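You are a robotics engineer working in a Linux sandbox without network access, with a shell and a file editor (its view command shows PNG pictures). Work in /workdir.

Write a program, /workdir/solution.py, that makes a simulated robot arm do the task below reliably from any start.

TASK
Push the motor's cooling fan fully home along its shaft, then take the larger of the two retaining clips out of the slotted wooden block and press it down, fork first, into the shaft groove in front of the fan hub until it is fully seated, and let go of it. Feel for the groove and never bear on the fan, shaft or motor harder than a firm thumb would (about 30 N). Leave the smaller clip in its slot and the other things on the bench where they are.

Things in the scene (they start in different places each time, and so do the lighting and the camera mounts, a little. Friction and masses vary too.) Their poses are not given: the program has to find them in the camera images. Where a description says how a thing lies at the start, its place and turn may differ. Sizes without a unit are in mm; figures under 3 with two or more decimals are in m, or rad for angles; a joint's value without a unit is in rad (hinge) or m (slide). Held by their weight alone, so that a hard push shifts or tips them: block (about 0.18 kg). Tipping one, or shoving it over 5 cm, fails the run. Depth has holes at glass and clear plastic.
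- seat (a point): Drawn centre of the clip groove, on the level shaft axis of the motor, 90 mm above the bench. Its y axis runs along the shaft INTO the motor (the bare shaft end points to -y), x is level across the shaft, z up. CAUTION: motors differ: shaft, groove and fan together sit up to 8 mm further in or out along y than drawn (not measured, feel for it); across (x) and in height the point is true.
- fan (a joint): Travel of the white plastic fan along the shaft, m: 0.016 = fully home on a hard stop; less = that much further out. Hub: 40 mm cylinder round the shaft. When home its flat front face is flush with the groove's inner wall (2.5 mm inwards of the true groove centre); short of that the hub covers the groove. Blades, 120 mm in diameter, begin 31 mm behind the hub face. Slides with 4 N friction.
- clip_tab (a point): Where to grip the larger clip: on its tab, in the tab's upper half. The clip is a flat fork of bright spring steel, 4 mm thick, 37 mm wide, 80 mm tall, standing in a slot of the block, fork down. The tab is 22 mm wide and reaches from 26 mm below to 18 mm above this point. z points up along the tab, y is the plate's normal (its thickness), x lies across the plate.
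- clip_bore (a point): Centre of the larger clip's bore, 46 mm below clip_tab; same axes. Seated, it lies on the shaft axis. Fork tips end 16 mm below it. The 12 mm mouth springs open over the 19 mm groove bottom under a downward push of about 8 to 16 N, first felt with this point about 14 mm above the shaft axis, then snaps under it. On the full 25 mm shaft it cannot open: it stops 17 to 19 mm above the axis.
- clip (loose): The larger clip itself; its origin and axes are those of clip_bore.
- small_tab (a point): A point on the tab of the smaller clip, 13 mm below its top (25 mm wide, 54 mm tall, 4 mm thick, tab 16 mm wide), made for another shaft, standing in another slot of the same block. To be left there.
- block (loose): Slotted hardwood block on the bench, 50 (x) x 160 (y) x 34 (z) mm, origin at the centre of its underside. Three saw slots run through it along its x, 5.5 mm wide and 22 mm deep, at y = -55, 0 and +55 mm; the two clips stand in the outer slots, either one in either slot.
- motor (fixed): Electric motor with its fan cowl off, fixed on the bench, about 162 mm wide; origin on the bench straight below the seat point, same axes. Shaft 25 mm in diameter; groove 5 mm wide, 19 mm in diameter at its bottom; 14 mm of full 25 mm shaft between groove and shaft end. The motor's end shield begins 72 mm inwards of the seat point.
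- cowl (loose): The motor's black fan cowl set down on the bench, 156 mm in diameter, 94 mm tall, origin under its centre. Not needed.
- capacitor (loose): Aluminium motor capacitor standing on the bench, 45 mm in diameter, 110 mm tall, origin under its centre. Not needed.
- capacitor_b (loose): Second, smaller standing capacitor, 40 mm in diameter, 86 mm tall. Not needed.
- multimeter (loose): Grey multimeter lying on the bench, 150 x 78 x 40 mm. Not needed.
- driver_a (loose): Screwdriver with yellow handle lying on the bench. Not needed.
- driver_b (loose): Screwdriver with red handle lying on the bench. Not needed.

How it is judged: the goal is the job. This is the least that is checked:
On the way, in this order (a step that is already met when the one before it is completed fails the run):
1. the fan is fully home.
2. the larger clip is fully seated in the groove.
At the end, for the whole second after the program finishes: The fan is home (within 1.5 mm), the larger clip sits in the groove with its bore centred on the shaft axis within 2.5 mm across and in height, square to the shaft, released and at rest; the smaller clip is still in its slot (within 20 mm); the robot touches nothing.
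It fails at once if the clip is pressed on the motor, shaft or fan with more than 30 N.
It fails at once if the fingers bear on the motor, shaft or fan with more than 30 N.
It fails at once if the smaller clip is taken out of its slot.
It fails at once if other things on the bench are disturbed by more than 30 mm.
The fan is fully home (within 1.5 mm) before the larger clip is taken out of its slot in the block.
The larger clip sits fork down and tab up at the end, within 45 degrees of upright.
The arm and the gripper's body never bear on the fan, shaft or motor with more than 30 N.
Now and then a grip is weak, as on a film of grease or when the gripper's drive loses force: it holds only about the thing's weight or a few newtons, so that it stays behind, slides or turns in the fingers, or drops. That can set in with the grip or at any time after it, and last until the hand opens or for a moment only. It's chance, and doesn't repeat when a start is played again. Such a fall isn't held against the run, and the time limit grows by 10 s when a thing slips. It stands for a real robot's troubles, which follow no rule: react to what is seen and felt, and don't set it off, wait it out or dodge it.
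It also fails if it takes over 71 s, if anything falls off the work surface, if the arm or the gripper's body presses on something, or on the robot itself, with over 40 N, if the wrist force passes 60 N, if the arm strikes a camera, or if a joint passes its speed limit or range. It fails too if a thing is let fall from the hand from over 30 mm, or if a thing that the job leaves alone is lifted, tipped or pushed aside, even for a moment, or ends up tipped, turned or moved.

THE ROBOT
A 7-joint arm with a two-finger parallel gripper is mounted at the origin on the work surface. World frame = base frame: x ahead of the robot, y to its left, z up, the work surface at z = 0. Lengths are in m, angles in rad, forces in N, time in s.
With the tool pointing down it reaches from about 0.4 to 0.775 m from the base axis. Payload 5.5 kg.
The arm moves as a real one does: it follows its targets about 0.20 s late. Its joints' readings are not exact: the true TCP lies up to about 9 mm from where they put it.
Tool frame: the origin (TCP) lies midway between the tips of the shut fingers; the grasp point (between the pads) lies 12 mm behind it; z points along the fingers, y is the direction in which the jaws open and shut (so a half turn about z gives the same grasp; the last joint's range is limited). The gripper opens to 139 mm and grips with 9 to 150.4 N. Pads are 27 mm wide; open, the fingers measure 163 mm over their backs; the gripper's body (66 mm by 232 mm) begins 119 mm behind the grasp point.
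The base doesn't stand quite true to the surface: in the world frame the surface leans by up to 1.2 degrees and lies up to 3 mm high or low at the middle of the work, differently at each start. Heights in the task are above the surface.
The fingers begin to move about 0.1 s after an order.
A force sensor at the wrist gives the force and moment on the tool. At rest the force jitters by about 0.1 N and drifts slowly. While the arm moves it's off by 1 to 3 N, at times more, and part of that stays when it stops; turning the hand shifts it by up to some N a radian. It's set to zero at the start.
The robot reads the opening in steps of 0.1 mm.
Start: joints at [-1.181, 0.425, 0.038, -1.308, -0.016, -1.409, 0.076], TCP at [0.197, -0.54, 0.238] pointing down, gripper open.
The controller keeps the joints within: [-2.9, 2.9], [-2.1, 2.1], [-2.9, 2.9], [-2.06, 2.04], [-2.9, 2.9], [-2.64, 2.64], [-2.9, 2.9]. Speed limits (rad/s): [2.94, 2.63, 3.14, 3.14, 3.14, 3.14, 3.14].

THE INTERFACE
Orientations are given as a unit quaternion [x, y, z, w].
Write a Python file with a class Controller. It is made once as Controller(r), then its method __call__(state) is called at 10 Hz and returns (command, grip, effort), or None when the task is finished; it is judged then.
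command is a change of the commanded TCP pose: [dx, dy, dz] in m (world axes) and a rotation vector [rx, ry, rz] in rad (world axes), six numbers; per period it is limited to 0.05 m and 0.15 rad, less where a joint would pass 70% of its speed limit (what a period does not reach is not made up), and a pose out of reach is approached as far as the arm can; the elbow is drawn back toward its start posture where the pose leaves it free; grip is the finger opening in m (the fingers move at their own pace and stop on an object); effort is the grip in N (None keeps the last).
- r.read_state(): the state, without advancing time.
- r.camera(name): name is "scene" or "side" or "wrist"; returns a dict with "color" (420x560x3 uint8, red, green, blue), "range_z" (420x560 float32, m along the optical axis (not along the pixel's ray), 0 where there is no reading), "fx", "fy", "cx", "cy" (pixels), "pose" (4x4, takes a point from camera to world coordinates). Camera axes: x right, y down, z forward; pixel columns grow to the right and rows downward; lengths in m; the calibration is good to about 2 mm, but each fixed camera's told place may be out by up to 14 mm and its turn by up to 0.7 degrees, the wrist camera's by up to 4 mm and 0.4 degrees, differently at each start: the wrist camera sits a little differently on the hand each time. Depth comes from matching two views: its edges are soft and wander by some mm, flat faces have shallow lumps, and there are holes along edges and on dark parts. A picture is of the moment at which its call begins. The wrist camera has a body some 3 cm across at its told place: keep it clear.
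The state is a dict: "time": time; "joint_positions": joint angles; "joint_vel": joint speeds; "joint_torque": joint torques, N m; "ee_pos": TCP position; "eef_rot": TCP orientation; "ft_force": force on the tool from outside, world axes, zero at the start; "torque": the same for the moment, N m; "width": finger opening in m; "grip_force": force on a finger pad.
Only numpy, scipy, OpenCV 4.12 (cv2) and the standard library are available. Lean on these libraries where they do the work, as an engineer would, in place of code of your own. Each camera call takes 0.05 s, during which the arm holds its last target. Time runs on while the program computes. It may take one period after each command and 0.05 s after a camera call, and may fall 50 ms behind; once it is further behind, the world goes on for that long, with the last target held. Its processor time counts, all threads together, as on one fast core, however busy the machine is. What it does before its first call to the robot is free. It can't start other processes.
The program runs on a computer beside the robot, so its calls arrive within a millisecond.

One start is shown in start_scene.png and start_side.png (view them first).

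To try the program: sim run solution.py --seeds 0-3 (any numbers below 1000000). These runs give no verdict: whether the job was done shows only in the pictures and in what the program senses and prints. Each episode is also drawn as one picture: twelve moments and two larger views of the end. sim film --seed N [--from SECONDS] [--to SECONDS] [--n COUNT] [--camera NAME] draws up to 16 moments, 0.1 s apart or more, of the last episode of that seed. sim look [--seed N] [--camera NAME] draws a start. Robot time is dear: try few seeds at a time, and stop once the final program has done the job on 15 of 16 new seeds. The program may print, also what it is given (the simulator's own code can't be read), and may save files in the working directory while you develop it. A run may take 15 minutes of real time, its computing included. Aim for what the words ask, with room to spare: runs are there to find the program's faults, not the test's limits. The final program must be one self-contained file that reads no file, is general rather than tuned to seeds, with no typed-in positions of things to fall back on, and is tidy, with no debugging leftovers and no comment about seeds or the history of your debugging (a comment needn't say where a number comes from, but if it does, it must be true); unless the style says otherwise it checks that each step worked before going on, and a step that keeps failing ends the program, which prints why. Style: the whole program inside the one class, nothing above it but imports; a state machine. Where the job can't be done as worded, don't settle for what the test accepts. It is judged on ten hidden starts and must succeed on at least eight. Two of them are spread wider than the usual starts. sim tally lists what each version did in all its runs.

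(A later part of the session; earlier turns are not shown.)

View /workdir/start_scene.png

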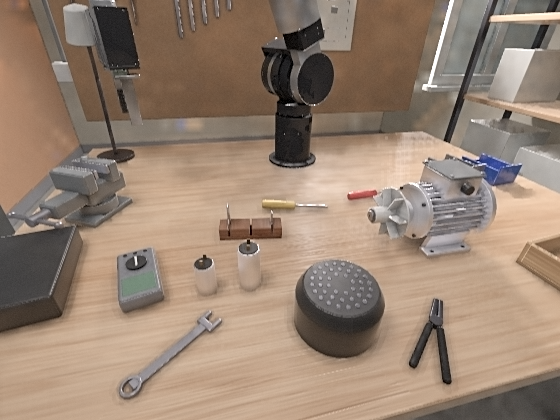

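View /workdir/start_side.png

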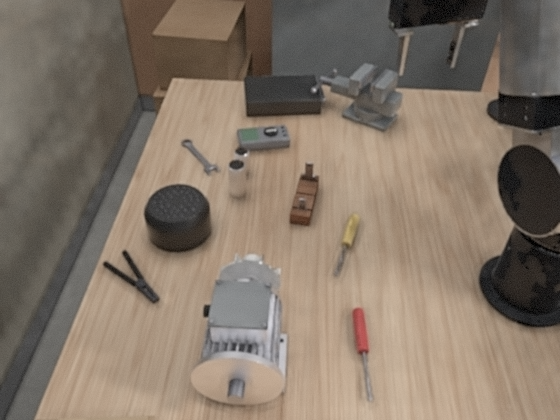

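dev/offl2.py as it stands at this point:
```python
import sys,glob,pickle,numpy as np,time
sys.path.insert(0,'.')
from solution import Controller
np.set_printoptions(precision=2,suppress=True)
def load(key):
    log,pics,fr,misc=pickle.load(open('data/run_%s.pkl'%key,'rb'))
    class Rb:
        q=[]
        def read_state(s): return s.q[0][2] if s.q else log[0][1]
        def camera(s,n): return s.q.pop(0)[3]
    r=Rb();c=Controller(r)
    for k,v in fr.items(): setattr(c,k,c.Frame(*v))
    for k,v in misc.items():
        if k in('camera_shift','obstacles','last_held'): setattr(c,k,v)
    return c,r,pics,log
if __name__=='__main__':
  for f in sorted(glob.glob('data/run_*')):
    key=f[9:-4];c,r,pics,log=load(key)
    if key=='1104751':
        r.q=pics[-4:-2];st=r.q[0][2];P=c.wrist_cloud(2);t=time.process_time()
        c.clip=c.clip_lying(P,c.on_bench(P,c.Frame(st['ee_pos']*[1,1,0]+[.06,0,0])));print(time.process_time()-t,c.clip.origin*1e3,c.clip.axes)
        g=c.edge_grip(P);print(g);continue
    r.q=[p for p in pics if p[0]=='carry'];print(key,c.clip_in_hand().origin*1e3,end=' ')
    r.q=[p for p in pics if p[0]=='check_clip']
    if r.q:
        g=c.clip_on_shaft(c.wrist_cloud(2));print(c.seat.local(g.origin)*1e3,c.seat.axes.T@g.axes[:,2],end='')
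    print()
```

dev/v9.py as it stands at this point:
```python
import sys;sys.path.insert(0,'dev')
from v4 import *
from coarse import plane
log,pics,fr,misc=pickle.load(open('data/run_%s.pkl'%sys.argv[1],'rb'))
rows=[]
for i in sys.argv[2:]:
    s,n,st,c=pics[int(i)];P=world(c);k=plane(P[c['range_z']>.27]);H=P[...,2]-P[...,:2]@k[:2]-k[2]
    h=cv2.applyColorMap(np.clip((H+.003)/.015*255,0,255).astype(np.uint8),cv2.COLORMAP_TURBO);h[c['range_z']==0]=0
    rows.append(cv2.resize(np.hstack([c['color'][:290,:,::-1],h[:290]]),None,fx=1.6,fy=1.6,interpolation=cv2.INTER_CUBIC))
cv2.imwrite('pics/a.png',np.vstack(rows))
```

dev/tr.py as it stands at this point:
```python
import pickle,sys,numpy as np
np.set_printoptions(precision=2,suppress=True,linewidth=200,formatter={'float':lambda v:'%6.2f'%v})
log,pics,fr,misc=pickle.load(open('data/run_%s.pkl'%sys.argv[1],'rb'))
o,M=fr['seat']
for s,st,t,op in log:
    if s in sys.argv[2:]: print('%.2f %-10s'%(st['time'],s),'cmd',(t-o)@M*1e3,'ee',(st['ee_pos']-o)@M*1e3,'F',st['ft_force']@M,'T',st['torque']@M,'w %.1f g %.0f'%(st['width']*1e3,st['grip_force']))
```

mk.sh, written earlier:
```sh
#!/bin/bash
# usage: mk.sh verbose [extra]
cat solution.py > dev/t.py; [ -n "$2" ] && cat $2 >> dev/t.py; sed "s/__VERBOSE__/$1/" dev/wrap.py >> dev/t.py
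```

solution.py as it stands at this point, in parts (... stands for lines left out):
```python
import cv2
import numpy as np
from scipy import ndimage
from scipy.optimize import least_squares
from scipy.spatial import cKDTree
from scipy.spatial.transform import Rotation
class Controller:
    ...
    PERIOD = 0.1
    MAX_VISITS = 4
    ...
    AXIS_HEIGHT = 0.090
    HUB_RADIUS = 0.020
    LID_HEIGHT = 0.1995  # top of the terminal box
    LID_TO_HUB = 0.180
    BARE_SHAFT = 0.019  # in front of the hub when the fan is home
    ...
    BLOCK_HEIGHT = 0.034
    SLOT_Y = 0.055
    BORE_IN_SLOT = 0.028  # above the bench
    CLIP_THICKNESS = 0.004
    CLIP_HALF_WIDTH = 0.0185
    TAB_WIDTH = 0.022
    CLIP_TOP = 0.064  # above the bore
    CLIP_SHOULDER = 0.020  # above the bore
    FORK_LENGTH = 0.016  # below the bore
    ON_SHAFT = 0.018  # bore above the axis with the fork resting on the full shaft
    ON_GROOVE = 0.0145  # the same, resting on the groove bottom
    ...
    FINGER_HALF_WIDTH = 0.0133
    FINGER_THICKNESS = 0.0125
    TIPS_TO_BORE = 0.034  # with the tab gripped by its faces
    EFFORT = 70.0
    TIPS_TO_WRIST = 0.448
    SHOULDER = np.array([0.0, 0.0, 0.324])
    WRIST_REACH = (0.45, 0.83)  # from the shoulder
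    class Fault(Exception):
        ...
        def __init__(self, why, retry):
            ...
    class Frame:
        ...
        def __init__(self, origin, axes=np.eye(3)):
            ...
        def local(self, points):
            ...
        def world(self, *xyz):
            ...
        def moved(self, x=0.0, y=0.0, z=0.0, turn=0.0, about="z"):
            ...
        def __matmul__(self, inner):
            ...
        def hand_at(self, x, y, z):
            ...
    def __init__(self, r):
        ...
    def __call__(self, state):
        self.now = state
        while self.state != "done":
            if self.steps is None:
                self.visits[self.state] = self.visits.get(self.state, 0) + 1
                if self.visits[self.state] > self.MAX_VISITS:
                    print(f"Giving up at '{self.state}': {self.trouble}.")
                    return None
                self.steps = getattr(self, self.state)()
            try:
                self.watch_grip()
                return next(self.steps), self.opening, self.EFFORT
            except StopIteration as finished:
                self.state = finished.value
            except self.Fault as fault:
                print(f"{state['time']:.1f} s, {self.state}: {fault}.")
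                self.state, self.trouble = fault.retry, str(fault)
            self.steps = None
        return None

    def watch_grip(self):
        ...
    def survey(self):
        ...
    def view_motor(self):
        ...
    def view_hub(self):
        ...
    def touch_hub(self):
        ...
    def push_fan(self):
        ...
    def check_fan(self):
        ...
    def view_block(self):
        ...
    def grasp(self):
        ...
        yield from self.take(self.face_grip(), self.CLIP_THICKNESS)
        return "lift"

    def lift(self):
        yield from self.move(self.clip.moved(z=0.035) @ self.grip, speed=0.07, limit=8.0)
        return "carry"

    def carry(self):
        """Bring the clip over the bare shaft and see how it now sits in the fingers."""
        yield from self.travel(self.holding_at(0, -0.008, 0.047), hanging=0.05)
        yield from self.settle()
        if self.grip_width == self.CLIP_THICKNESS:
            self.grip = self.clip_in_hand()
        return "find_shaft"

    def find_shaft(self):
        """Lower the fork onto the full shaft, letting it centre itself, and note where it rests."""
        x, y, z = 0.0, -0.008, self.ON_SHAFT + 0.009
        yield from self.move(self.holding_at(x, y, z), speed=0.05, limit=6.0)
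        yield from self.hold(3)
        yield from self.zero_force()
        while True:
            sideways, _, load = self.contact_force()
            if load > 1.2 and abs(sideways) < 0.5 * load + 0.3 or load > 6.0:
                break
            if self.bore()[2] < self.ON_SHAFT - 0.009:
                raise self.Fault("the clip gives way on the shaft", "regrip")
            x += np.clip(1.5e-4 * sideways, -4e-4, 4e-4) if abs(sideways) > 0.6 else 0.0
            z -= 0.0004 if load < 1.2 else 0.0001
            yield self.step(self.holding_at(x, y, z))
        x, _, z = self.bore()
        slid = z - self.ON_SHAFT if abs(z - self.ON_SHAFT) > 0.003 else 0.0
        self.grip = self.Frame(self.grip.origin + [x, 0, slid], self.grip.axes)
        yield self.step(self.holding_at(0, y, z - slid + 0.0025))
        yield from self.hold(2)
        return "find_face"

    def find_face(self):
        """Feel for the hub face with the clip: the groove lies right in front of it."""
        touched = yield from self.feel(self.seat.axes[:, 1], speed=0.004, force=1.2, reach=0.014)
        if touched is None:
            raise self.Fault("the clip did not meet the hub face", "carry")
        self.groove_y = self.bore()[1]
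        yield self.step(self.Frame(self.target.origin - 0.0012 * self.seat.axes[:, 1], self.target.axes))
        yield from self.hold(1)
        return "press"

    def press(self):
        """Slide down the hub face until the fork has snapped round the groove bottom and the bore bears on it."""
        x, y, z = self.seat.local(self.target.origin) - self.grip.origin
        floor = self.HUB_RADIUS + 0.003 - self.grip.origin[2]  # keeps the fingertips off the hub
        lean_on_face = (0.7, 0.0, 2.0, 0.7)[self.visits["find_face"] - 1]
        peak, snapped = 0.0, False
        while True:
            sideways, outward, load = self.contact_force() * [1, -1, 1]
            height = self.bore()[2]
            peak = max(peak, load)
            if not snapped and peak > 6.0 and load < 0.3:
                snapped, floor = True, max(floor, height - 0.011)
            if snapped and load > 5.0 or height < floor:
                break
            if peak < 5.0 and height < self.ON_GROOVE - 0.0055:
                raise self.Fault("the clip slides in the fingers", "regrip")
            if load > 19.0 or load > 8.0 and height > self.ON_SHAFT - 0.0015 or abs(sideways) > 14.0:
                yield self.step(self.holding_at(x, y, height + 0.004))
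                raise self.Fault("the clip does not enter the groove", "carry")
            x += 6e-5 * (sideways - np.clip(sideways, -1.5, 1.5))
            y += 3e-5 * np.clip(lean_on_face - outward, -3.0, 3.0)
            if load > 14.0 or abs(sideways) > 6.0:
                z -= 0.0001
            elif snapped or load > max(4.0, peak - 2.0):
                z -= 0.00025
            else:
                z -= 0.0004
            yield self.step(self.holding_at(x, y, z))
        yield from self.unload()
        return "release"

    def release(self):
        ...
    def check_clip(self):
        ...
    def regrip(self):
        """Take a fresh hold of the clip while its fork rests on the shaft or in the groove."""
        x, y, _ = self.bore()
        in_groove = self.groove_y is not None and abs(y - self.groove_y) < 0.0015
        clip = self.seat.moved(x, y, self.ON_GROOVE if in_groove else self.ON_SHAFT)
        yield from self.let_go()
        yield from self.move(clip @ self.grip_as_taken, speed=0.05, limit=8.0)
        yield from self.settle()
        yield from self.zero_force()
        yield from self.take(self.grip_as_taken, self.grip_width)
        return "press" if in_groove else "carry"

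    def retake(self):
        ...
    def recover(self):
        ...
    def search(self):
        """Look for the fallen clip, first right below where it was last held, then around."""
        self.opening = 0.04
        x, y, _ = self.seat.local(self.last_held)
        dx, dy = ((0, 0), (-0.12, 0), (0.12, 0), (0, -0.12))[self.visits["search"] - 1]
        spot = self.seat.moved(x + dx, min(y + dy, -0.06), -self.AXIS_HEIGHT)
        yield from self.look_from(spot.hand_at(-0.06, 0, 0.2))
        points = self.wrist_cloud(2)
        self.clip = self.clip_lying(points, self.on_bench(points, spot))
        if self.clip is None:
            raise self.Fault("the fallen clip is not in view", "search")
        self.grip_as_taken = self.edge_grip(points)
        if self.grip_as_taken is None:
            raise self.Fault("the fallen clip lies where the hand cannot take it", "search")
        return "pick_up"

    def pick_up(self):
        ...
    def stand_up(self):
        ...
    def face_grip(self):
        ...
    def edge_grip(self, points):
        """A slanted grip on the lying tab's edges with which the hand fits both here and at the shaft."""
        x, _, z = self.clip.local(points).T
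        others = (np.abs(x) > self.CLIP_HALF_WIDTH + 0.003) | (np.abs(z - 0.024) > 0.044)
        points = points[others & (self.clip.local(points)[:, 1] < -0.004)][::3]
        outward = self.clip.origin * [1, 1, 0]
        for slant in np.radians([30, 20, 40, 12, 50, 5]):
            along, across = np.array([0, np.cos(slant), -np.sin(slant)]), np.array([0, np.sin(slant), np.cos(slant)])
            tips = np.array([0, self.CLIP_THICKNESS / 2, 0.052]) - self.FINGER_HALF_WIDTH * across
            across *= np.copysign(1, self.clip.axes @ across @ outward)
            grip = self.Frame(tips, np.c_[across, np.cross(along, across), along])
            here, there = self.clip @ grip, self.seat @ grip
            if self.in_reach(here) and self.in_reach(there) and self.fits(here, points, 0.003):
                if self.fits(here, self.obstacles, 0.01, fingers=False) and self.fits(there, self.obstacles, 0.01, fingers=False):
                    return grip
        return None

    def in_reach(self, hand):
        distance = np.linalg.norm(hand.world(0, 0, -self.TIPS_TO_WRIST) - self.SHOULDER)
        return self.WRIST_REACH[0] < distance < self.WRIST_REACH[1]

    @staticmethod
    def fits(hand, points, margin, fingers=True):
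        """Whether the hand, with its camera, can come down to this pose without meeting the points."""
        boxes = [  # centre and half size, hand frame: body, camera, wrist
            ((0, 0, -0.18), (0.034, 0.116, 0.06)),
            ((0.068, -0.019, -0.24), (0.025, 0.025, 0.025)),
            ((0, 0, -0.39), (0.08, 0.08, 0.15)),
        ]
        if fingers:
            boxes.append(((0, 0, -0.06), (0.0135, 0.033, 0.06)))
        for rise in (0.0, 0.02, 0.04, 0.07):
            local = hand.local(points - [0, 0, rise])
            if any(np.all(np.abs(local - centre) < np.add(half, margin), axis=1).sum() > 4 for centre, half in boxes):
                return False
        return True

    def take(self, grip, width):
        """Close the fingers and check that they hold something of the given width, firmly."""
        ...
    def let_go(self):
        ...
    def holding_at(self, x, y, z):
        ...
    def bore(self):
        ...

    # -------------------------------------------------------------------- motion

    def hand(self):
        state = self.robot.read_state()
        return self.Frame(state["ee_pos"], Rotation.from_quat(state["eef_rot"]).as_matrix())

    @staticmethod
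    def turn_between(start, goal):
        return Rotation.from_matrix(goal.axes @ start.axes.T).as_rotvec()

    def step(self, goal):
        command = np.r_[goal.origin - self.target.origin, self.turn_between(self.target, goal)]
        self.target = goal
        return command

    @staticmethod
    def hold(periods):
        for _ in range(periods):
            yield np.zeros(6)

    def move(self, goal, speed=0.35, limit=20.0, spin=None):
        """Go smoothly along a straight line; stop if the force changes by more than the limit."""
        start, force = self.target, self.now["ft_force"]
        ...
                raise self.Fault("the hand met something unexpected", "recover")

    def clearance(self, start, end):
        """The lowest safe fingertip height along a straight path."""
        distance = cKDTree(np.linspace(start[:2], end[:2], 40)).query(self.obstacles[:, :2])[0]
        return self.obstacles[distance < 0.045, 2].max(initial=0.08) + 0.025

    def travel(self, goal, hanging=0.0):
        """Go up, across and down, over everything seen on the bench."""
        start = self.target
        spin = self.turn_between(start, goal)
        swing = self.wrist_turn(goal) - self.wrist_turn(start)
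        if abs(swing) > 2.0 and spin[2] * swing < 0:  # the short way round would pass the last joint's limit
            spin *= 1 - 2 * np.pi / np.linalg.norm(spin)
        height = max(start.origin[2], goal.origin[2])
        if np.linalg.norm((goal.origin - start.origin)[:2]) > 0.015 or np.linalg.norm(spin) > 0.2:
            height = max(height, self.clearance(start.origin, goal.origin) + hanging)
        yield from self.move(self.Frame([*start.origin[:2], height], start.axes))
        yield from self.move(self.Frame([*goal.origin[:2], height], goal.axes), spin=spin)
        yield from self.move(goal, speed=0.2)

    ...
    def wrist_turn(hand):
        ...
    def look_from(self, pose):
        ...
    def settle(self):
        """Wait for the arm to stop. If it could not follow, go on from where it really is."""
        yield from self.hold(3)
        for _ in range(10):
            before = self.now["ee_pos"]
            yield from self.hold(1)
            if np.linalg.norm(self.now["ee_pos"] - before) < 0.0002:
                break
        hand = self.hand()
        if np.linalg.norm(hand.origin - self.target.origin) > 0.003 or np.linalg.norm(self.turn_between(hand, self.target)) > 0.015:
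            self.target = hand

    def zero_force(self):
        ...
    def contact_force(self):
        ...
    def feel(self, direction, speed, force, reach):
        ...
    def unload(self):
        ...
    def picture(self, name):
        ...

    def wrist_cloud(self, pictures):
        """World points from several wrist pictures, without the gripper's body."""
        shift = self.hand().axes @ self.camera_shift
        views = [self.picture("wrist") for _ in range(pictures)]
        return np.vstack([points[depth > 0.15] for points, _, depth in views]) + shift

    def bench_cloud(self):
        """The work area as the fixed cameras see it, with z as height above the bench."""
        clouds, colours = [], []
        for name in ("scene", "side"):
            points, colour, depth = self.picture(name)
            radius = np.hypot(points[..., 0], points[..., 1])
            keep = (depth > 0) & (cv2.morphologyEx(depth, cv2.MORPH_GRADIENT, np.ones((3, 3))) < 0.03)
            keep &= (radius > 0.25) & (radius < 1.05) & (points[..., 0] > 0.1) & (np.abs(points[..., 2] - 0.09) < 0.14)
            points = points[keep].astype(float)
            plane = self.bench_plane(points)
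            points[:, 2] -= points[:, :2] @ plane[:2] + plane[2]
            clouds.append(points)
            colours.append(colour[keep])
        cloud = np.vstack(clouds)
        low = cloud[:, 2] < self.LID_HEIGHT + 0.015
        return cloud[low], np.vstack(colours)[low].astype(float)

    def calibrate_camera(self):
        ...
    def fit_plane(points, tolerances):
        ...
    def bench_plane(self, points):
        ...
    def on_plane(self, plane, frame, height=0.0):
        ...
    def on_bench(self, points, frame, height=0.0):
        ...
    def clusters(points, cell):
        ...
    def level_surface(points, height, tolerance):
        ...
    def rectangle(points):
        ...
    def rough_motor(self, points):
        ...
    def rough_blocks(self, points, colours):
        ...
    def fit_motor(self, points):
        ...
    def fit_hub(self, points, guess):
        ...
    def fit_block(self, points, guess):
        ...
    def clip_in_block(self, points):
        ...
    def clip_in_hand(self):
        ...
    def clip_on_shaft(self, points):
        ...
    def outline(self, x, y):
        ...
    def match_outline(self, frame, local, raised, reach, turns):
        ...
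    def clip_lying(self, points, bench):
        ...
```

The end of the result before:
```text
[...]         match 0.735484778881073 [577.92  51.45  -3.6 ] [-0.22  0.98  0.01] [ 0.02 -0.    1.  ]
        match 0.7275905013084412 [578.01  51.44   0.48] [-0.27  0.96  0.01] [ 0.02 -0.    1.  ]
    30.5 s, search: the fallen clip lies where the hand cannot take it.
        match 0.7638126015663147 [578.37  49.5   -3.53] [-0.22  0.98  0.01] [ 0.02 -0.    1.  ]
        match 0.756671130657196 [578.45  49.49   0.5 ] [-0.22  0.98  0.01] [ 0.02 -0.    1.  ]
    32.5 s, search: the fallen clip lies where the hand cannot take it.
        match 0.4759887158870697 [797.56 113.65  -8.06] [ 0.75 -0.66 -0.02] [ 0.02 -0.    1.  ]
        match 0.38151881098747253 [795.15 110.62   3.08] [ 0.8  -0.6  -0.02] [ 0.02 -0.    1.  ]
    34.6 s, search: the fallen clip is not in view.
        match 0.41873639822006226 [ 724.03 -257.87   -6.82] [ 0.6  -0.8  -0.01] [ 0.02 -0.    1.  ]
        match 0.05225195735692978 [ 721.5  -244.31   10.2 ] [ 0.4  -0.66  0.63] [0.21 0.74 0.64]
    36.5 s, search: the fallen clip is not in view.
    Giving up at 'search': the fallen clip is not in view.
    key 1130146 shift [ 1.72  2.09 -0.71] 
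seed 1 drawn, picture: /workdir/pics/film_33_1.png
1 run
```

```bash
cd /workdir; python3 - <<'E'
import sys;sys.path.insert(0,'dev')
from offl2 import *
c,r,pics,log=load('1130146')
print([(i,p[0]) for i,p in enumerate(pics)][-9:], c.last_held, c.seat.origin,c.block.origin)
E
python3 dev/v9.py 1130146 -8 -6
```

View /workdir/pics/a.png

```text
[(13, 'view_block'), (14, 'search'), (15, 'search'), (16, 'search'), (17, 'search'), (18, 'search'), (19, 'search'), (20, 'search'), (21, 'search')] [0.6  0.   0.23] [0.62 0.08 0.09] [ 0.51 -0.39 -0.  ]
```

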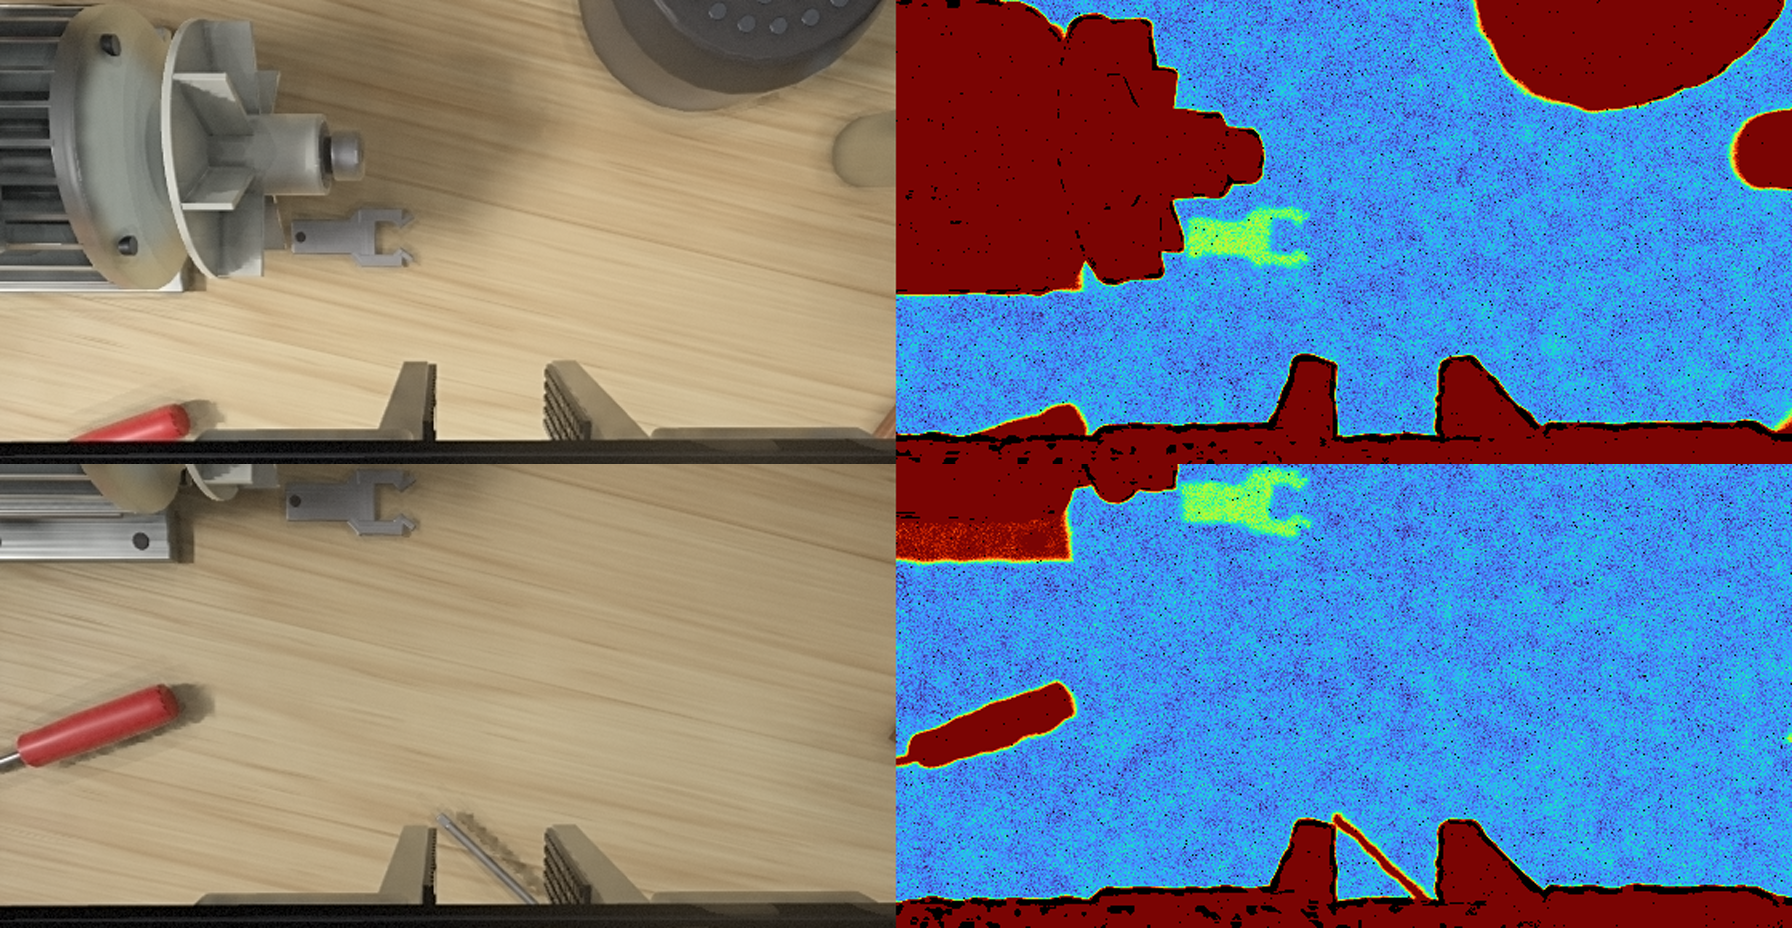

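```bash
cd /workdir; python3 - <<'E'
s=open('solution.py').read()
def rep(a,b):
    global s
    assert s.count(a)==1,a
    s=s.replace(a,b)
a=s.index('    def carry(self):');b=s.index('        yield from self.hold(3)\n        yield from self.zero_force()\n        while True:')
s=s[:a]+'''    def carry(self):
        """Bring the clip over the bare shaft, from the front, and see how it now sits in the fingers."""
        if np.linalg.norm(self.bore()[:2]) > 0.03:
            yield from self.travel(self.holding_at(0, -0.035, 0.052), hanging=0.05, speed=0.25)
        yield from self.move(self.holding_at(0, -0.008, 0.047))
        yield from self.hold(2)
        if self.grip_width == self.CLIP_THICKNESS:
            self.grip = self.clip_in_hand()
        return "find_shaft"

    def find_shaft(self):
        """Lower the fork onto the full shaft, letting it centre itself, and note where it rests."""
        firm = self.now["grip_force"]
        for command in self.move(self.holding_at(0, -0.008, self.ON_SHAFT + 0.009), speed=0.05, limit=6.0):
            yield command
            if self.now["grip_force"] < firm / 2:  # the clip may be sliding down: feel the rest of the way
                break
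        x, y, z = self.seat.local(self.target.origin) - self.grip.origin
'''+s[b:]
rep("self.groove_y = self.bore()[1]\n        yield self.step(self.Frame(self.target.origin - 0.0012 * self.seat.axes[:, 1], self.target.axes))","self.groove_y = self.bore()[1]\n        yield self.step(self.Frame(self.target.origin - 0.0012 * self.seat.axes[:, 1], self.target.axes))")
rep("floor = self.HUB_RADIUS + 0.003 - self.grip.origin[2]  # keeps the fingertips off the hub","floor = -0.011  # should the clip slide up, this keeps the fingertips off the hub")
rep('return "press" if in_groove else "carry"','return "press" if in_groove else "find_shaft"')
rep("def travel(self, goal, hanging=0.0):","def travel(self, goal, hanging=0.0, speed=0.35):")
rep("goal.axes), spin=spin)","goal.axes), speed=speed, spin=spin)")
rep('''the hand cannot take it", "search")''','''the hand cannot take it", "failed")''')
rep('''                if self.visits[self.state] > self.MAX_VISITS:
                    print(f"Giving up at '{self.state}': {self.trouble}.")''','''                if self.state == "failed" or self.visits[self.state] > self.MAX_VISITS:
                    print(f"Giving up: {self.trouble}.")''')
rep("yield from self.move(self.clip.moved(z=0.035) @ self.grip, speed=0.07, limit=8.0)","yield from self.move(self.clip.moved(z=0.03) @ self.grip, speed=0.07, limit=8.0)")
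open('solution.py','w').write(s)
E
sed 's/FRAC/0.3/' dev/inj_drop.py > dev/x.py; dev/mk.sh 1 dev/x.py; sim run dev/t.py --seeds 5
```

```text
seed 5: ran (30.41 s, 0.11 s of it while the program computed)
  peaks (forces smoothed over 0.04 s; joint_speed as a share of its limit): {'wrist_N': 12.99, 'joint_speed': 0.37}
  printed:
        0.0 -> survey 
        0.1 -> view_motor 
        hub [-3.66 -3.18  0.  ] bare 3.3
        hub [ 0.06 -0.01 -0.  ] bare 3.3
        4.7 -> view_hub 
        hub [ 1.59 -0.05  0.09] bare 4.5
        6.4 -> touch_hub 
        9.9 -> push_fan 
        15.1 -> check_fan 
        hub [-0.01 -0.32 -0.15] bare 16.6
        16.5 -> view_block 
        19.4 -> grasp 
        22.4 -> lift [ 0.  0. 34.]
        23.1 -> carry [ 0.  0. 34.]
    25.3 s, carry: the clip has left the fingers.
        25.3 -> recover 
        27.3 -> search 
        match 0.7502589821815491 [ 607.52 -127.36   -2.81] [0.32 0.95 0.02] [ 0.   -0.02  1.  ]
        match 0.7720803618431091 [ 607.53 -127.44    1.25] [0.32 0.95 0.02] [ 0.   -0.02  1.  ]
    28.9 s, search: the fallen clip lies where the hand cannot take it.
    Giving up: the fallen clip lies where the hand cannot take it.
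        28.9 -> failed 
    key 1127093 shift [-3.1  -1.75 -1.28] 
seed 5 drawn, picture: /workdir/pics/film_34_5.png
1 run
```

```bash
cd /workdir; cat > dev/why.py <<'E'
import sys;sys.path.insert(0,'dev')
from offl2 import *
c,r,pics,log=load(sys.argv[1])
r.q=[p for p in pics if p[0]=='search'];P=c.wrist_cloud(2)
print(c.seat.origin,c.seat.axes[:,1],c.clip.origin)
f0,r0=c.fits,c.in_reach
def fits(h,p,m,fingers=True):
    o=f0(h,p,m,fingers);print('  fits',len(p),m,o);return o
def reach(h):
    print('reach %.3f'%np.linalg.norm(h.world(0,0,-.448)-c.SHOULDER),h.axes[:,2]);return r0(h)
c.fits=fits;c.in_reach=reach;print(c.edge_grip(P))
E
python3 dev/why.py 1127093; python3 dev/v9.py 1127093 -1
```

View /workdir/pics/a.png

```text
[0.64 0.01 0.09] [0.12 0.99 0.02] [ 0.61 -0.13 -0.  ]
reach 0.706 [-0.16 -0.46 -0.87]
reach 0.711 [ 0.1   0.87 -0.48]
  fits 22391 0.003 False
reach 0.679 [-0.11 -0.31 -0.95]
reach 0.725 [ 0.11  0.94 -0.32]
  fits 22391 0.003 False
reach 0.736 [-0.21 -0.59 -0.78]
reach 0.699 [ 0.09  0.77 -0.63]
  fits 22391 0.003 False
reach 0.661 [-0.07 -0.18 -0.98]
reach 0.738 [ 0.11  0.98 -0.19]
  fits 22391 0.003 False
reach 0.768 [-0.25 -0.71 -0.66]
reach 0.691 [ 0.07  0.65 -0.75]
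  fits 22391 0.003 False
reach 0.648 [-0.03 -0.06 -1.  ]
reach 0.751 [ 0.12  0.99 -0.07]
  fits 22391 0.003 False
None
```

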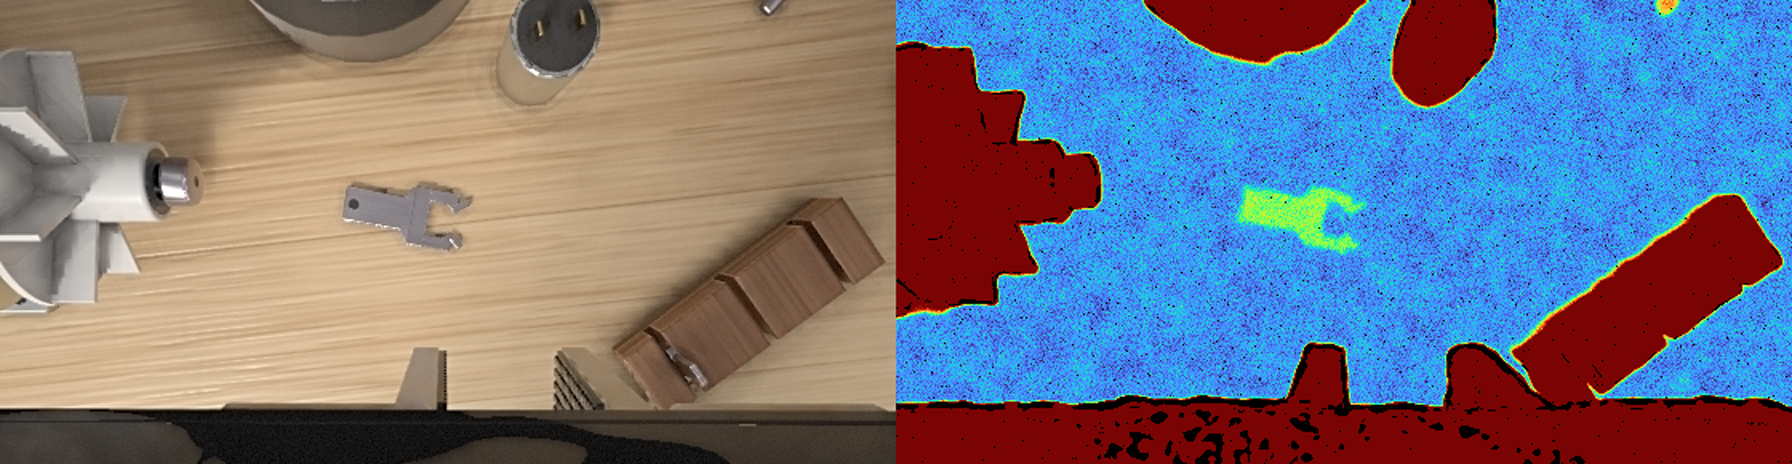

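```bash
cd /workdir; python3 - <<'E'
s=open('solution.py').read()
def rep(a,b):
    global s
    assert s.count(a)==1,a
    s=s.replace(a,b)
rep('''    def bench_cloud(self):''','''    @staticmethod
    def smooth(depth, step):
        """Pixels with a reading that lie on no depth edge higher than the step."""
        return (depth > 0) & (cv2.morphologyEx(depth, cv2.MORPH_GRADIENT, np.ones((3, 3))) < step)

    def solid_cloud(self):
        """World points of the surfaces beyond the fingertips, without the smear along edges."""
        shift = self.hand().axes @ self.camera_shift
        points, _, depth = self.picture("wrist")
        return points[self.smooth(depth, 0.008) & (depth > 0.28)] + shift

    def bench_cloud(self):''')
rep('''            keep = (depth > 0) & (cv2.morphologyEx(depth, cv2.MORPH_GRADIENT, np.ones((3, 3))) < 0.03)
''','''            keep = self.smooth(depth, 0.03)
''')
rep("self.edge_grip(points)\n","self.edge_grip(self.solid_cloud())\n")
rep("< -0.004)][::3]","< -0.004)]")
open('solution.py','w').write(s)
E
sed -i 's/P=c.wrist_cloud(2)/P=c.solid_cloud()/' dev/why.py; python3 dev/why.py 1127093;
```

```text
[0.64 0.01 0.09] [0.12 0.99 0.02] [ 0.61 -0.13 -0.  ]
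reach 0.706 [-0.16 -0.46 -0.87]
reach 0.711 [ 0.1   0.87 -0.48]
  fits 22291 0.003 False
reach 0.679 [-0.11 -0.31 -0.95]
reach 0.725 [ 0.11  0.94 -0.32]
  fits 22291 0.003 True
  fits 16984 0.01 False
reach 0.736 [-0.21 -0.59 -0.78]
reach 0.699 [ 0.09  0.77 -0.63]
  fits 22291 0.003 False
reach 0.661 [-0.07 -0.18 -0.98]
reach 0.738 [ 0.11  0.98 -0.19]
  fits 22291 0.003 True
  fits 16984 0.01 True
  fits 16984 0.01 True
<solution.Controller.Frame object at 0x7fb36f29e510>
```

```bash
cd /workdir; dev/mk.sh 1 dev/x.py; sim run dev/t.py --seeds 5 | tail -32
```

```text
        hub [-3.66 -3.18  0.  ] bare 3.3
        hub [ 0.06 -0.01 -0.  ] bare 3.3
        4.7 -> view_hub 
        hub [ 1.59 -0.05  0.09] bare 4.5
        6.4 -> touch_hub 
        9.9 -> push_fan 
        15.1 -> check_fan 
        hub [-0.01 -0.32 -0.15] bare 16.6
        16.5 -> view_block 
        19.4 -> grasp 
        22.4 -> lift [ 0.  0. 34.]
        23.1 -> carry [ 0.  0. 34.]
    25.3 s, carry: the clip has left the fingers.
        25.3 -> recover 
        27.3 -> search 
        match 0.7529633045196533 [ 607.52 -127.36   -2.81] [0.32 0.95 0.02] [ 0.   -0.02  1.  ]
        match 0.7788233757019043 [ 607.53 -127.44    1.25] [0.32 0.95 0.02] [ 0.   -0.02  1.  ]
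        28.9 -> pick_up 
    37.0 s, pick_up: the fingers missed the clip.
        37.0 -> recover 
        38.2 -> search 
        match 0.5485493540763855 [ 607.06 -131.34   -2.55] [0.32 0.95 0.02] [ 0.   -0.02  1.  ]
        match 0.5712437629699707 [ 607.06 -131.41    1.42] [0.27 0.96 0.02] [ 0.   -0.02  1.  ]
        41.3 -> pick_up 
    49.5 s, pick_up: the fingers missed the clip.
        49.5 -> recover 
    50.5 s, recover: the hand met something unexpected.
    51.5 s, recover: the hand met something unexpected.
    Giving up: the hand met something unexpected.
    key 1127093 shift [-3.1  -1.75 -1.28] 
seed 5 drawn, picture: /workdir/pics/film_35_5.png
1 run
```

```bash
cd /workdir; python3 dev/tr.py 1127093 pick_up recover | awk '$1>33.5 && $1<38 || $1>48' | cut -c1-150; sim film --seed 5 --from 30 --to 52 --n 12 --camera wrist
```

```text
33.60 pick_up    cmd [-11.09 -106.60 -81.87] ee [-11.46 -106.65 -76.02] F [  1.18  -3.00   0.26] T [  0.28  -0.13   0.14] w 40.0 g 0
33.70 pick_up    cmd [-11.09 -106.60 -81.87] ee [-11.51 -106.66 -79.64] F [  1.08  -3.18   0.01] T [  0.27  -0.12   0.16] w 40.0 g 0
33.80 pick_up    cmd [-11.09 -106.60 -81.87] ee [-11.39 -106.68 -81.16] F [  0.64  -3.73   0.43] T [  0.26  -0.14   0.15] w 40.0 g 0
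33.90 pick_up    cmd [-11.09 -106.60 -81.87] ee [-11.46 -106.72 -81.53] F [  0.91  -3.13   0.35] T [  0.25  -0.12   0.15] w 40.0 g 0
34.00 pick_up    cmd [-11.09 -106.60 -81.87] ee [-11.76 -106.79 -81.71] F [  0.55  -3.15   0.65] T [  0.25  -0.11   0.14] w 40.0 g 0
34.10 pick_up    cmd [-11.09 -106.60 -81.87] ee [-11.67 -106.77 -81.78] F [  0.63  -2.81   0.56] T [  0.25  -0.11   0.13] w 40.0 g 0
34.20 pick_up    cmd [-11.09 -106.60 -81.87] ee [-11.46 -106.74 -81.83] F [  0.87  -2.89   0.82] T [  0.26  -0.12   0.15] w 40.0 g 0
34.30 pick_up    cmd [-11.09 -106.60 -82.27] ee [-11.36 -106.71 -81.87] F [  0.83  -3.07   0.52] T [  0.27  -0.11   0.14] w 40.0 g 0
34.40 pick_up    cmd [-11.09 -106.60 -82.67] ee [-11.29 -106.69 -81.88] F [  0.74  -2.97   0.57] T [  0.27  -0.14   0.15] w 40.0 g 0
34.50 pick_up    cmd [-11.09 -106.60 -83.07] ee [-11.21 -106.68 -81.99] F [  0.74  -2.94   0.64] T [  0.26  -0.13   0.15] w 40.0 g 0
34.60 pick_up    cmd [-11.09 -106.60 -83.47] ee [-11.19 -106.67 -82.30] F [  0.79  -2.92   0.60] T [  0.26  -0.13   0.14] w 40.0 g 0
34.70 pick_up    cmd [-11.09 -106.60 -83.87] ee [-11.22 -106.68 -82.71] F [  0.65  -2.99   0.52] T [  0.26  -0.12   0.15] w 40.0 g 0
34.80 pick_up    cmd [-11.09 -106.60 -84.27] ee [-11.22 -106.68 -83.13] F [  0.96  -3.11   0.49] T [  0.26  -0.12   0.14] w 40.0 g 0
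34.90 pick_up    cmd [-11.09 -106.60 -84.67] ee [-11.21 -106.68 -83.51] F [  0.68  -2.90   0.57] T [  0.26  -0.13   0.14] w 40.0 g 0
35.00 pick_up    cmd [-11.09 -106.60 -85.07] ee [-11.20 -106.67 -83.90] F [  0.69  -3.00   0.31] T [  0.25  -0.13   0.13] w 40.0 g 0
35.10 pick_up    cmd [-11.09 -106.60 -85.47] ee [-11.19 -106.67 -84.29] F [  0.44  -3.03   0.33] T [  0.25  -0.11   0.13] w 40.0 g 0
35.20 pick_up    cmd [-11.08 -106.60 -85.87] ee [-11.19 -106.68 -84.68] F [  0.64  -3.10   0.28] T [  0.27  -0.13   0.15] w 40.0 g 0
35.30 pick_up    cmd [-11.08 -106.60 -86.27] ee [-11.18 -106.67 -85.09] F [  0.70  -3.23   0.39] T [  0.26  -0.14   0.14] w 40.0 g 0
35.40 pick_up    cmd [-11.08 -106.60 -86.67] ee [-11.18 -106.68 -85.48] F [  0.51  -3.00   0.59] T [  0.26  -0.12   0.15] w 40.0 g 0
35.50 pick_up    cmd [-11.08 -106.60 -87.07] ee [-11.18 -106.67 -85.88] F [  0.83  -3.08   0.40] T [  0.25  -0.12   0.14] w 40.0 g 0
35.60 pick_up    cmd [-11.08 -106.60 -87.47] ee [-11.19 -106.67 -86.29] F [  0.45  -3.15   0.45] T [  0.28  -0.13   0.14] w 40.0 g 0
35.70 pick_up    cmd [-11.08 -106.60 -87.87] ee [-11.18 -106.67 -86.68] F [  0.64  -3.23   0.61] T [  0.26  -0.13   0.15] w 40.0 g 0
35.80 pick_up    cmd [-11.08 -106.60 -88.27] ee [-11.18 -106.67 -87.09] F [  0.73  -3.00   0.34] T [  0.27  -0.11   0.14] w 40.0 g 0
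35.90 pick_up    cmd [-11.08 -106.60 -88.67] ee [-11.17 -106.68 -87.47] F [  0.56  -2.83   1.74] T [  0.23  -0.10   0.13] w 40.0 g 1
36.00 pick_up    cmd [-11.15 -106.71 -87.23] ee [-11.15 -106.71 -87.63] F [ -1.21  -1.68   8.13] T [  0.31   0.38   0.04] w 40.0 g 4
36.10 pick_up    cmd [-11.15 -106.71 -87.23] ee [-11.14 -106.72 -87.69] F [ -1.92  -0.82  11.74] T [  0.32   0.65   0.00] w 40.0 g 6
36.20 pick_up    cmd [-11.15 -106.71 -87.23] ee [-11.13 -106.71 -87.59] F [ -1.38  -1.96   6.77] T [  0.27   0.46   0.05] w 40.0 g 3
36.30 pick_up    cmd [-11.15 -106.71 -87.23] ee [-11.13 -106.70 -87.50] F [ -0.44  -2.59   2.56] T [  0.27   0.18   0.08] w 40.0 g 1
36.40 pick_up    cmd [-11.15 -106.71 -87.23] ee [-11.08 -106.70 -87.37] F [  0.68  -3.04   0.50] T [  0.27  -0.12   0.14] w 40.0 g 0
36.50 pick_up    cmd [-11.15 -106.71 -87.23] ee [-10.97 -106.72 -87.22] F [  0.78  -3.16   0.66] T [  0.28  -0.14   0.14] w 40.0 g 0
36.60 pick_up    cmd [-11.15 -106.71 -87.23] ee [-11.00 -106.73 -87.27] F [  0.71  -3.19   0.43] T [  0.24  -0.13   0.15] w 40.0 g 0
36.70 pick_up    cmd [-11.15 -106.71 -87.23] ee [-11.03 -106.72 -87.32] F [  0.10  -2.87   0.39] T [  0.23  -0.19   0.15] w 21.9 g 1
36.80 pick_up    cmd [-11.15 -106.71 -87.23] ee [-11.03 -106.72 -87.31] F [  0.81  -3.19   0.20] T [  0.27  -0.14   0.14] w 18.7 g 70
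36.90 pick_up    cmd [-11.15 -106.71 -87.23] ee [-11.03 -106.72 -87.28] F [  0.57  -3.16   0.05] T [  0.29  -0.13   0.15] w 18.6 g 70
37.00 recover    cmd [-11.15 -106.71 -87.23] ee [-11.02 -106.72 -87.26] F [  0.52  -3.17   0.11] T [  0.26  -0.14   0.15] w 18.6 g 70
37.10 recover    cmd [-11.15 -106.71 -87.23] ee [-11.02 -106.73 -87.25] F [  0.56  -3.12   0.01] T [  0.28  -0.14   0.14] w 18.6 g 70
37.20 recover    cmd [-11.15 -106.71 -87.23] ee [-11.02 -106.72 -87.24] F [  0.61  -3.07   0.13] T [  0.27  -0.13   0.16] w 18.6 g 70
37.30 recover    cmd [-11.15 -106.71 -87.23] ee [-11.02 -106.73 -87.25] F [  0.67  -3.17  -0.05] T [  0.27  -0.13   0.15] w 18.6 g 70
37.40 recover    cmd [-11.15 -106.71 -87.23] ee [-11.16 -106.75 -87.23] F [  0.62  -3.20   0.15] T [  0.28  -0.12   0.15] w 18.6 g 70
37.50 recover    cmd [-11.15 -106.71 -87.23] ee [-11.19 -106.76 -87.22] F [  0.87  -3.06   0.17] T [  0.29  -0.14   0.16] w 18.6 g 70
37.60 recover    cmd [-11.16 -106.66 -84.26] ee [-11.18 -106.79 -87.20] F [  0.71  -3.23   0.46] T [  0.26  -0.11   0.15] w 28.4 g 0
37.70 recover    cmd [-11.20 -106.52 -76.86] ee [-11.22 -106.79 -87.16] F [  0.78  -3.05   0.33] T [  0.26  -0.13   0.14] w 30.4 g 0
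37.80 recover    cmd [-11.24 -106.33 -67.23] ee [-11.77 -106.87 -86.76] F [  0.80  -3.18   0.10] T [  0.26  -0.16   0.16] w 30.5 g 0
37.90 recover    cmd [-11.28 -106.15 -57.60] ee [-12.64 -106.90 -84.04] F [  0.65  -2.76  -0.58] T [  0.27  -0.13   0.15] w 30.7 g 0
48.01 pick_up    cmd [-13.01 -109.72 -85.49] ee [-13.11 -109.79 -84.30] F [  0.65  -2.33   0.55] T [  0.62  -0.13   0.13] w 40.0 g 0
48.11 pick_up    cmd [-13.01 -109.72 -85.89] ee [-13.11 -109.79 -84.70] F [  0.95  -2.40   0.51] T [  0.62  -0.15   0.13] w 40.0 g 0
48.21 pick_up    cmd [-13.01 -109.72 -86.29] ee [-13.11 -109.79 -85.10] F [  0.73  -2.44   0.60] T [  0.61  -0.15   0.13] w 40.0 g 0
48.31 pick_up    cmd [-13.01 -109.72 -86.69] ee [-13.11 -109.79 -85.50] F [  0.92  -2.55   0.84] T [  0.62  -0.14   0.13] w 40.0 g 0
48.41 pick_up    cmd [-13.01 -109.72 -87.09] ee [-13.11 -109.80 -85.90] F [  0.71  -2.53   1.31] T [  0.56  -0.14   0.13] w 40.0 g 0
48.51 pick_up    cmd [-13.07 -109.85 -85.70] ee [-13.07 -109.85 -86.10] F [ -0.70  -1.13   6.50] T [  0.49   0.20   0.03] w 40.0 g 3
48.61 pick_up    cmd [-13.07 -109.85 -85.70] ee [-13.06 -109.86 -86.19] F [ -1.46  -0.01  10.30] T [  0.45   0.47  -0.07] w 40.0 g 5
48.71 pick_up    cmd [-13.07 -109.85 -85.70] ee [-13.06 -109.86 -86.11] F [ -0.83  -1.26   6.75] T [  0.46   0.27  -0.00] w 40.0 g 3
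48.81 pick_up    cmd [-13.07 -109.85 -85.70] ee [-13.07 -109.84 -86.03] F [ -0.21  -1.91   4.05] T [  0.55   0.07   0.06] w 40.0 g 2
48.91 pick_up    cmd [-13.07 -109.85 -85.70] ee [-13.08 -109.83 -85.95] F [  0.35  -2.30   2.21] T [  0.60  -0.07   0.12] w 40.0 g 1
49.01 pick_up    cmd [-13.07 -109.85 -85.70] ee [-13.10 -109.84 -85.86] F [  0.50  -2.43   1.07] T [  0.65  -0.12   0.14] w 40.0 g 0
49.11 pick_up    cmd [-13.07 -109.85 -85.70] ee [-13.08 -109.89 -85.74] F [  0.57  -2.54   0.66] T [  0.61  -0.14   0.13] w 40.0 g 0
49.21 pick_up    cmd [-13.07 -109.85 -85.70] ee [-13.02 -109.91 -85.59] F [  1.26  -2.51   0.53] T [  0.62  -0.06   0.10] w 21.9 g 0
49.31 pick_up    cmd [-13.07 -109.85 -85.70] ee [-12.76 -110.06 -85.33] F [ -1.14  -1.98   6.87] T [  0.27   0.32  -0.02] w 15.5 g 79
49.41 pick_up    cmd [-13.07 -109.85 -85.70] ee [ -9.07 -111.05 -83.09] F [  2.32   2.83  39.90] T [ -1.15   0.67  -0.01] w 2.4 g 19
49.51 recover    cmd [-13.07 -109.85 -85.70] ee [ -9.46 -111.09 -82.97] F [  0.69   2.45  39.41] T [ -1.31   0.52   0.03] w 0.5 g 19
49.61 recover    cmd [-13.07 -109.85 -85.70] ee [ -9.49 -111.10 -82.91] F [  3.36   2.06  36.44] T [ -1.16  -0.19   0.24] w 0.5 g 18
49.71 recover    cmd [-13.07 -109.85 -85.70] ee [ -9.56 -111.09 -82.88] F [  4.52   1.98  34.75] T [ -1.08  -0.60   0.38] w 0.5 g 17
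49.81 recover    cmd [-13.07 -109.85 -85.70] ee [ -9.58 -111.09 -82.83] F [  5.30   0.88  31.94] T [ -1.07  -0.83   0.45] w 0.5 g 16
49.91 recover    cmd [ -9.61 -111.08 -82.79] ee [ -9.61 -111.08 -82.79] F [  5.88   0.63  29.58] T [ -1.00  -1.08   0.50] w 0.5 g 15
50.01 recover    cmd [ -9.61 -111.08 -82.79] ee [ -9.64 -111.06 -82.76] F [  5.87   0.07  28.12] T [ -1.00  -1.11   0.52] w 0.5 g 14
50.11 recover    cmd [ -9.63 -111.02 -79.83] ee [ -9.53 -111.41 -82.69] F [  6.54  -3.44  20.85] T [ -1.34  -1.21   0.67] w 12.7 g 10
50.21 recover    cmd [ -9.66 -110.88 -72.42] ee [ -9.64 -111.55 -82.69] F [  6.76  -3.22  21.67] T [ -1.28  -1.24   0.69] w 15.6 g 11
50.31 recover    cmd [ -9.70 -110.70 -62.79] ee [ -9.74 -111.50 -82.61] F [  6.03  -3.95  17.13] T [ -1.19  -1.08   0.62] w 15.9 g 8
50.41 recover    cmd [-13.55 -110.76 -84.43] ee [-12.70 -110.92 -81.56] F [  0.23  -2.25  -0.41] T [  0.72  -0.12   0.12] w 16.0 g 0
50.51 recover    cmd [-13.55 -110.76 -84.43] ee [-14.01 -110.76 -76.08] F [ -0.50  -2.31   1.09] T [  0.56  -0.09   0.11] w 16.0 g 0
50.61 recover    cmd [-13.55 -110.76 -84.43] ee [-12.69 -109.29 -75.29] F [  0.91  -2.18   1.59] T [  0.59  -0.23   0.17] w 16.0 g 0
50.71 recover    cmd [-13.55 -110.76 -84.43] ee [-15.17 -108.66 -81.61] F [  0.12  -2.04  -0.28] T [  0.66  -0.11   0.11] w 16.0 g 0
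50.81 recover    cmd [-13.55 -110.76 -84.43] ee [-15.41 -108.96 -83.52] F [ -1.81  12.73  59.14] T [ -0.20   2.20  -0.51] w 16.0 g 29
50.91 recover    cmd [-13.55 -110.76 -84.43] ee [-15.30 -108.92 -83.41] F [ -5.15  11.30  55.07] T [ -0.21   2.98  -0.76] w 16.1 g 27
51.01 recover    cmd [-13.55 -110.76 -84.43] ee [-15.28 -108.93 -83.44] F [ -6.03  12.07  56.36] T [ -0.12   3.21  -0.84] w 16.1 g 28
51.11 recover    cmd [-13.56 -110.71 -81.47] ee [-11.41 -109.54 -83.07] F [ 13.30  -0.03  40.46] T [ -2.01  -2.15   1.06] w 25.8 g 20
51.21 recover    cmd [-13.60 -110.56 -74.06] ee [-11.47 -109.95 -82.96] F [ 12.05  -0.14  36.87] T [ -1.83  -1.94   0.98] w 27.8 g 18
51.31 recover    cmd [-13.64 -110.38 -64.44] ee [-11.66 -110.06 -82.92] F [ 10.41  -0.95  33.17] T [ -1.68  -1.72   0.91] w 27.9 g 16
51.41 recover    cmd [-16.46 -110.04 -84.99] ee [-15.58 -109.86 -82.13] F [  1.16  -2.50   1.20] T [  0.39  -0.25   0.19] w 28.0 g 1
51.51 recover    cmd [-16.46 -110.04 -84.99] ee [-18.55 -109.31 -78.10] F [ -0.18  -2.14   0.62] T [  0.62  -0.04   0.11] w 28.2 g 0
picture: /workdir/pics/part_0_5.png
```

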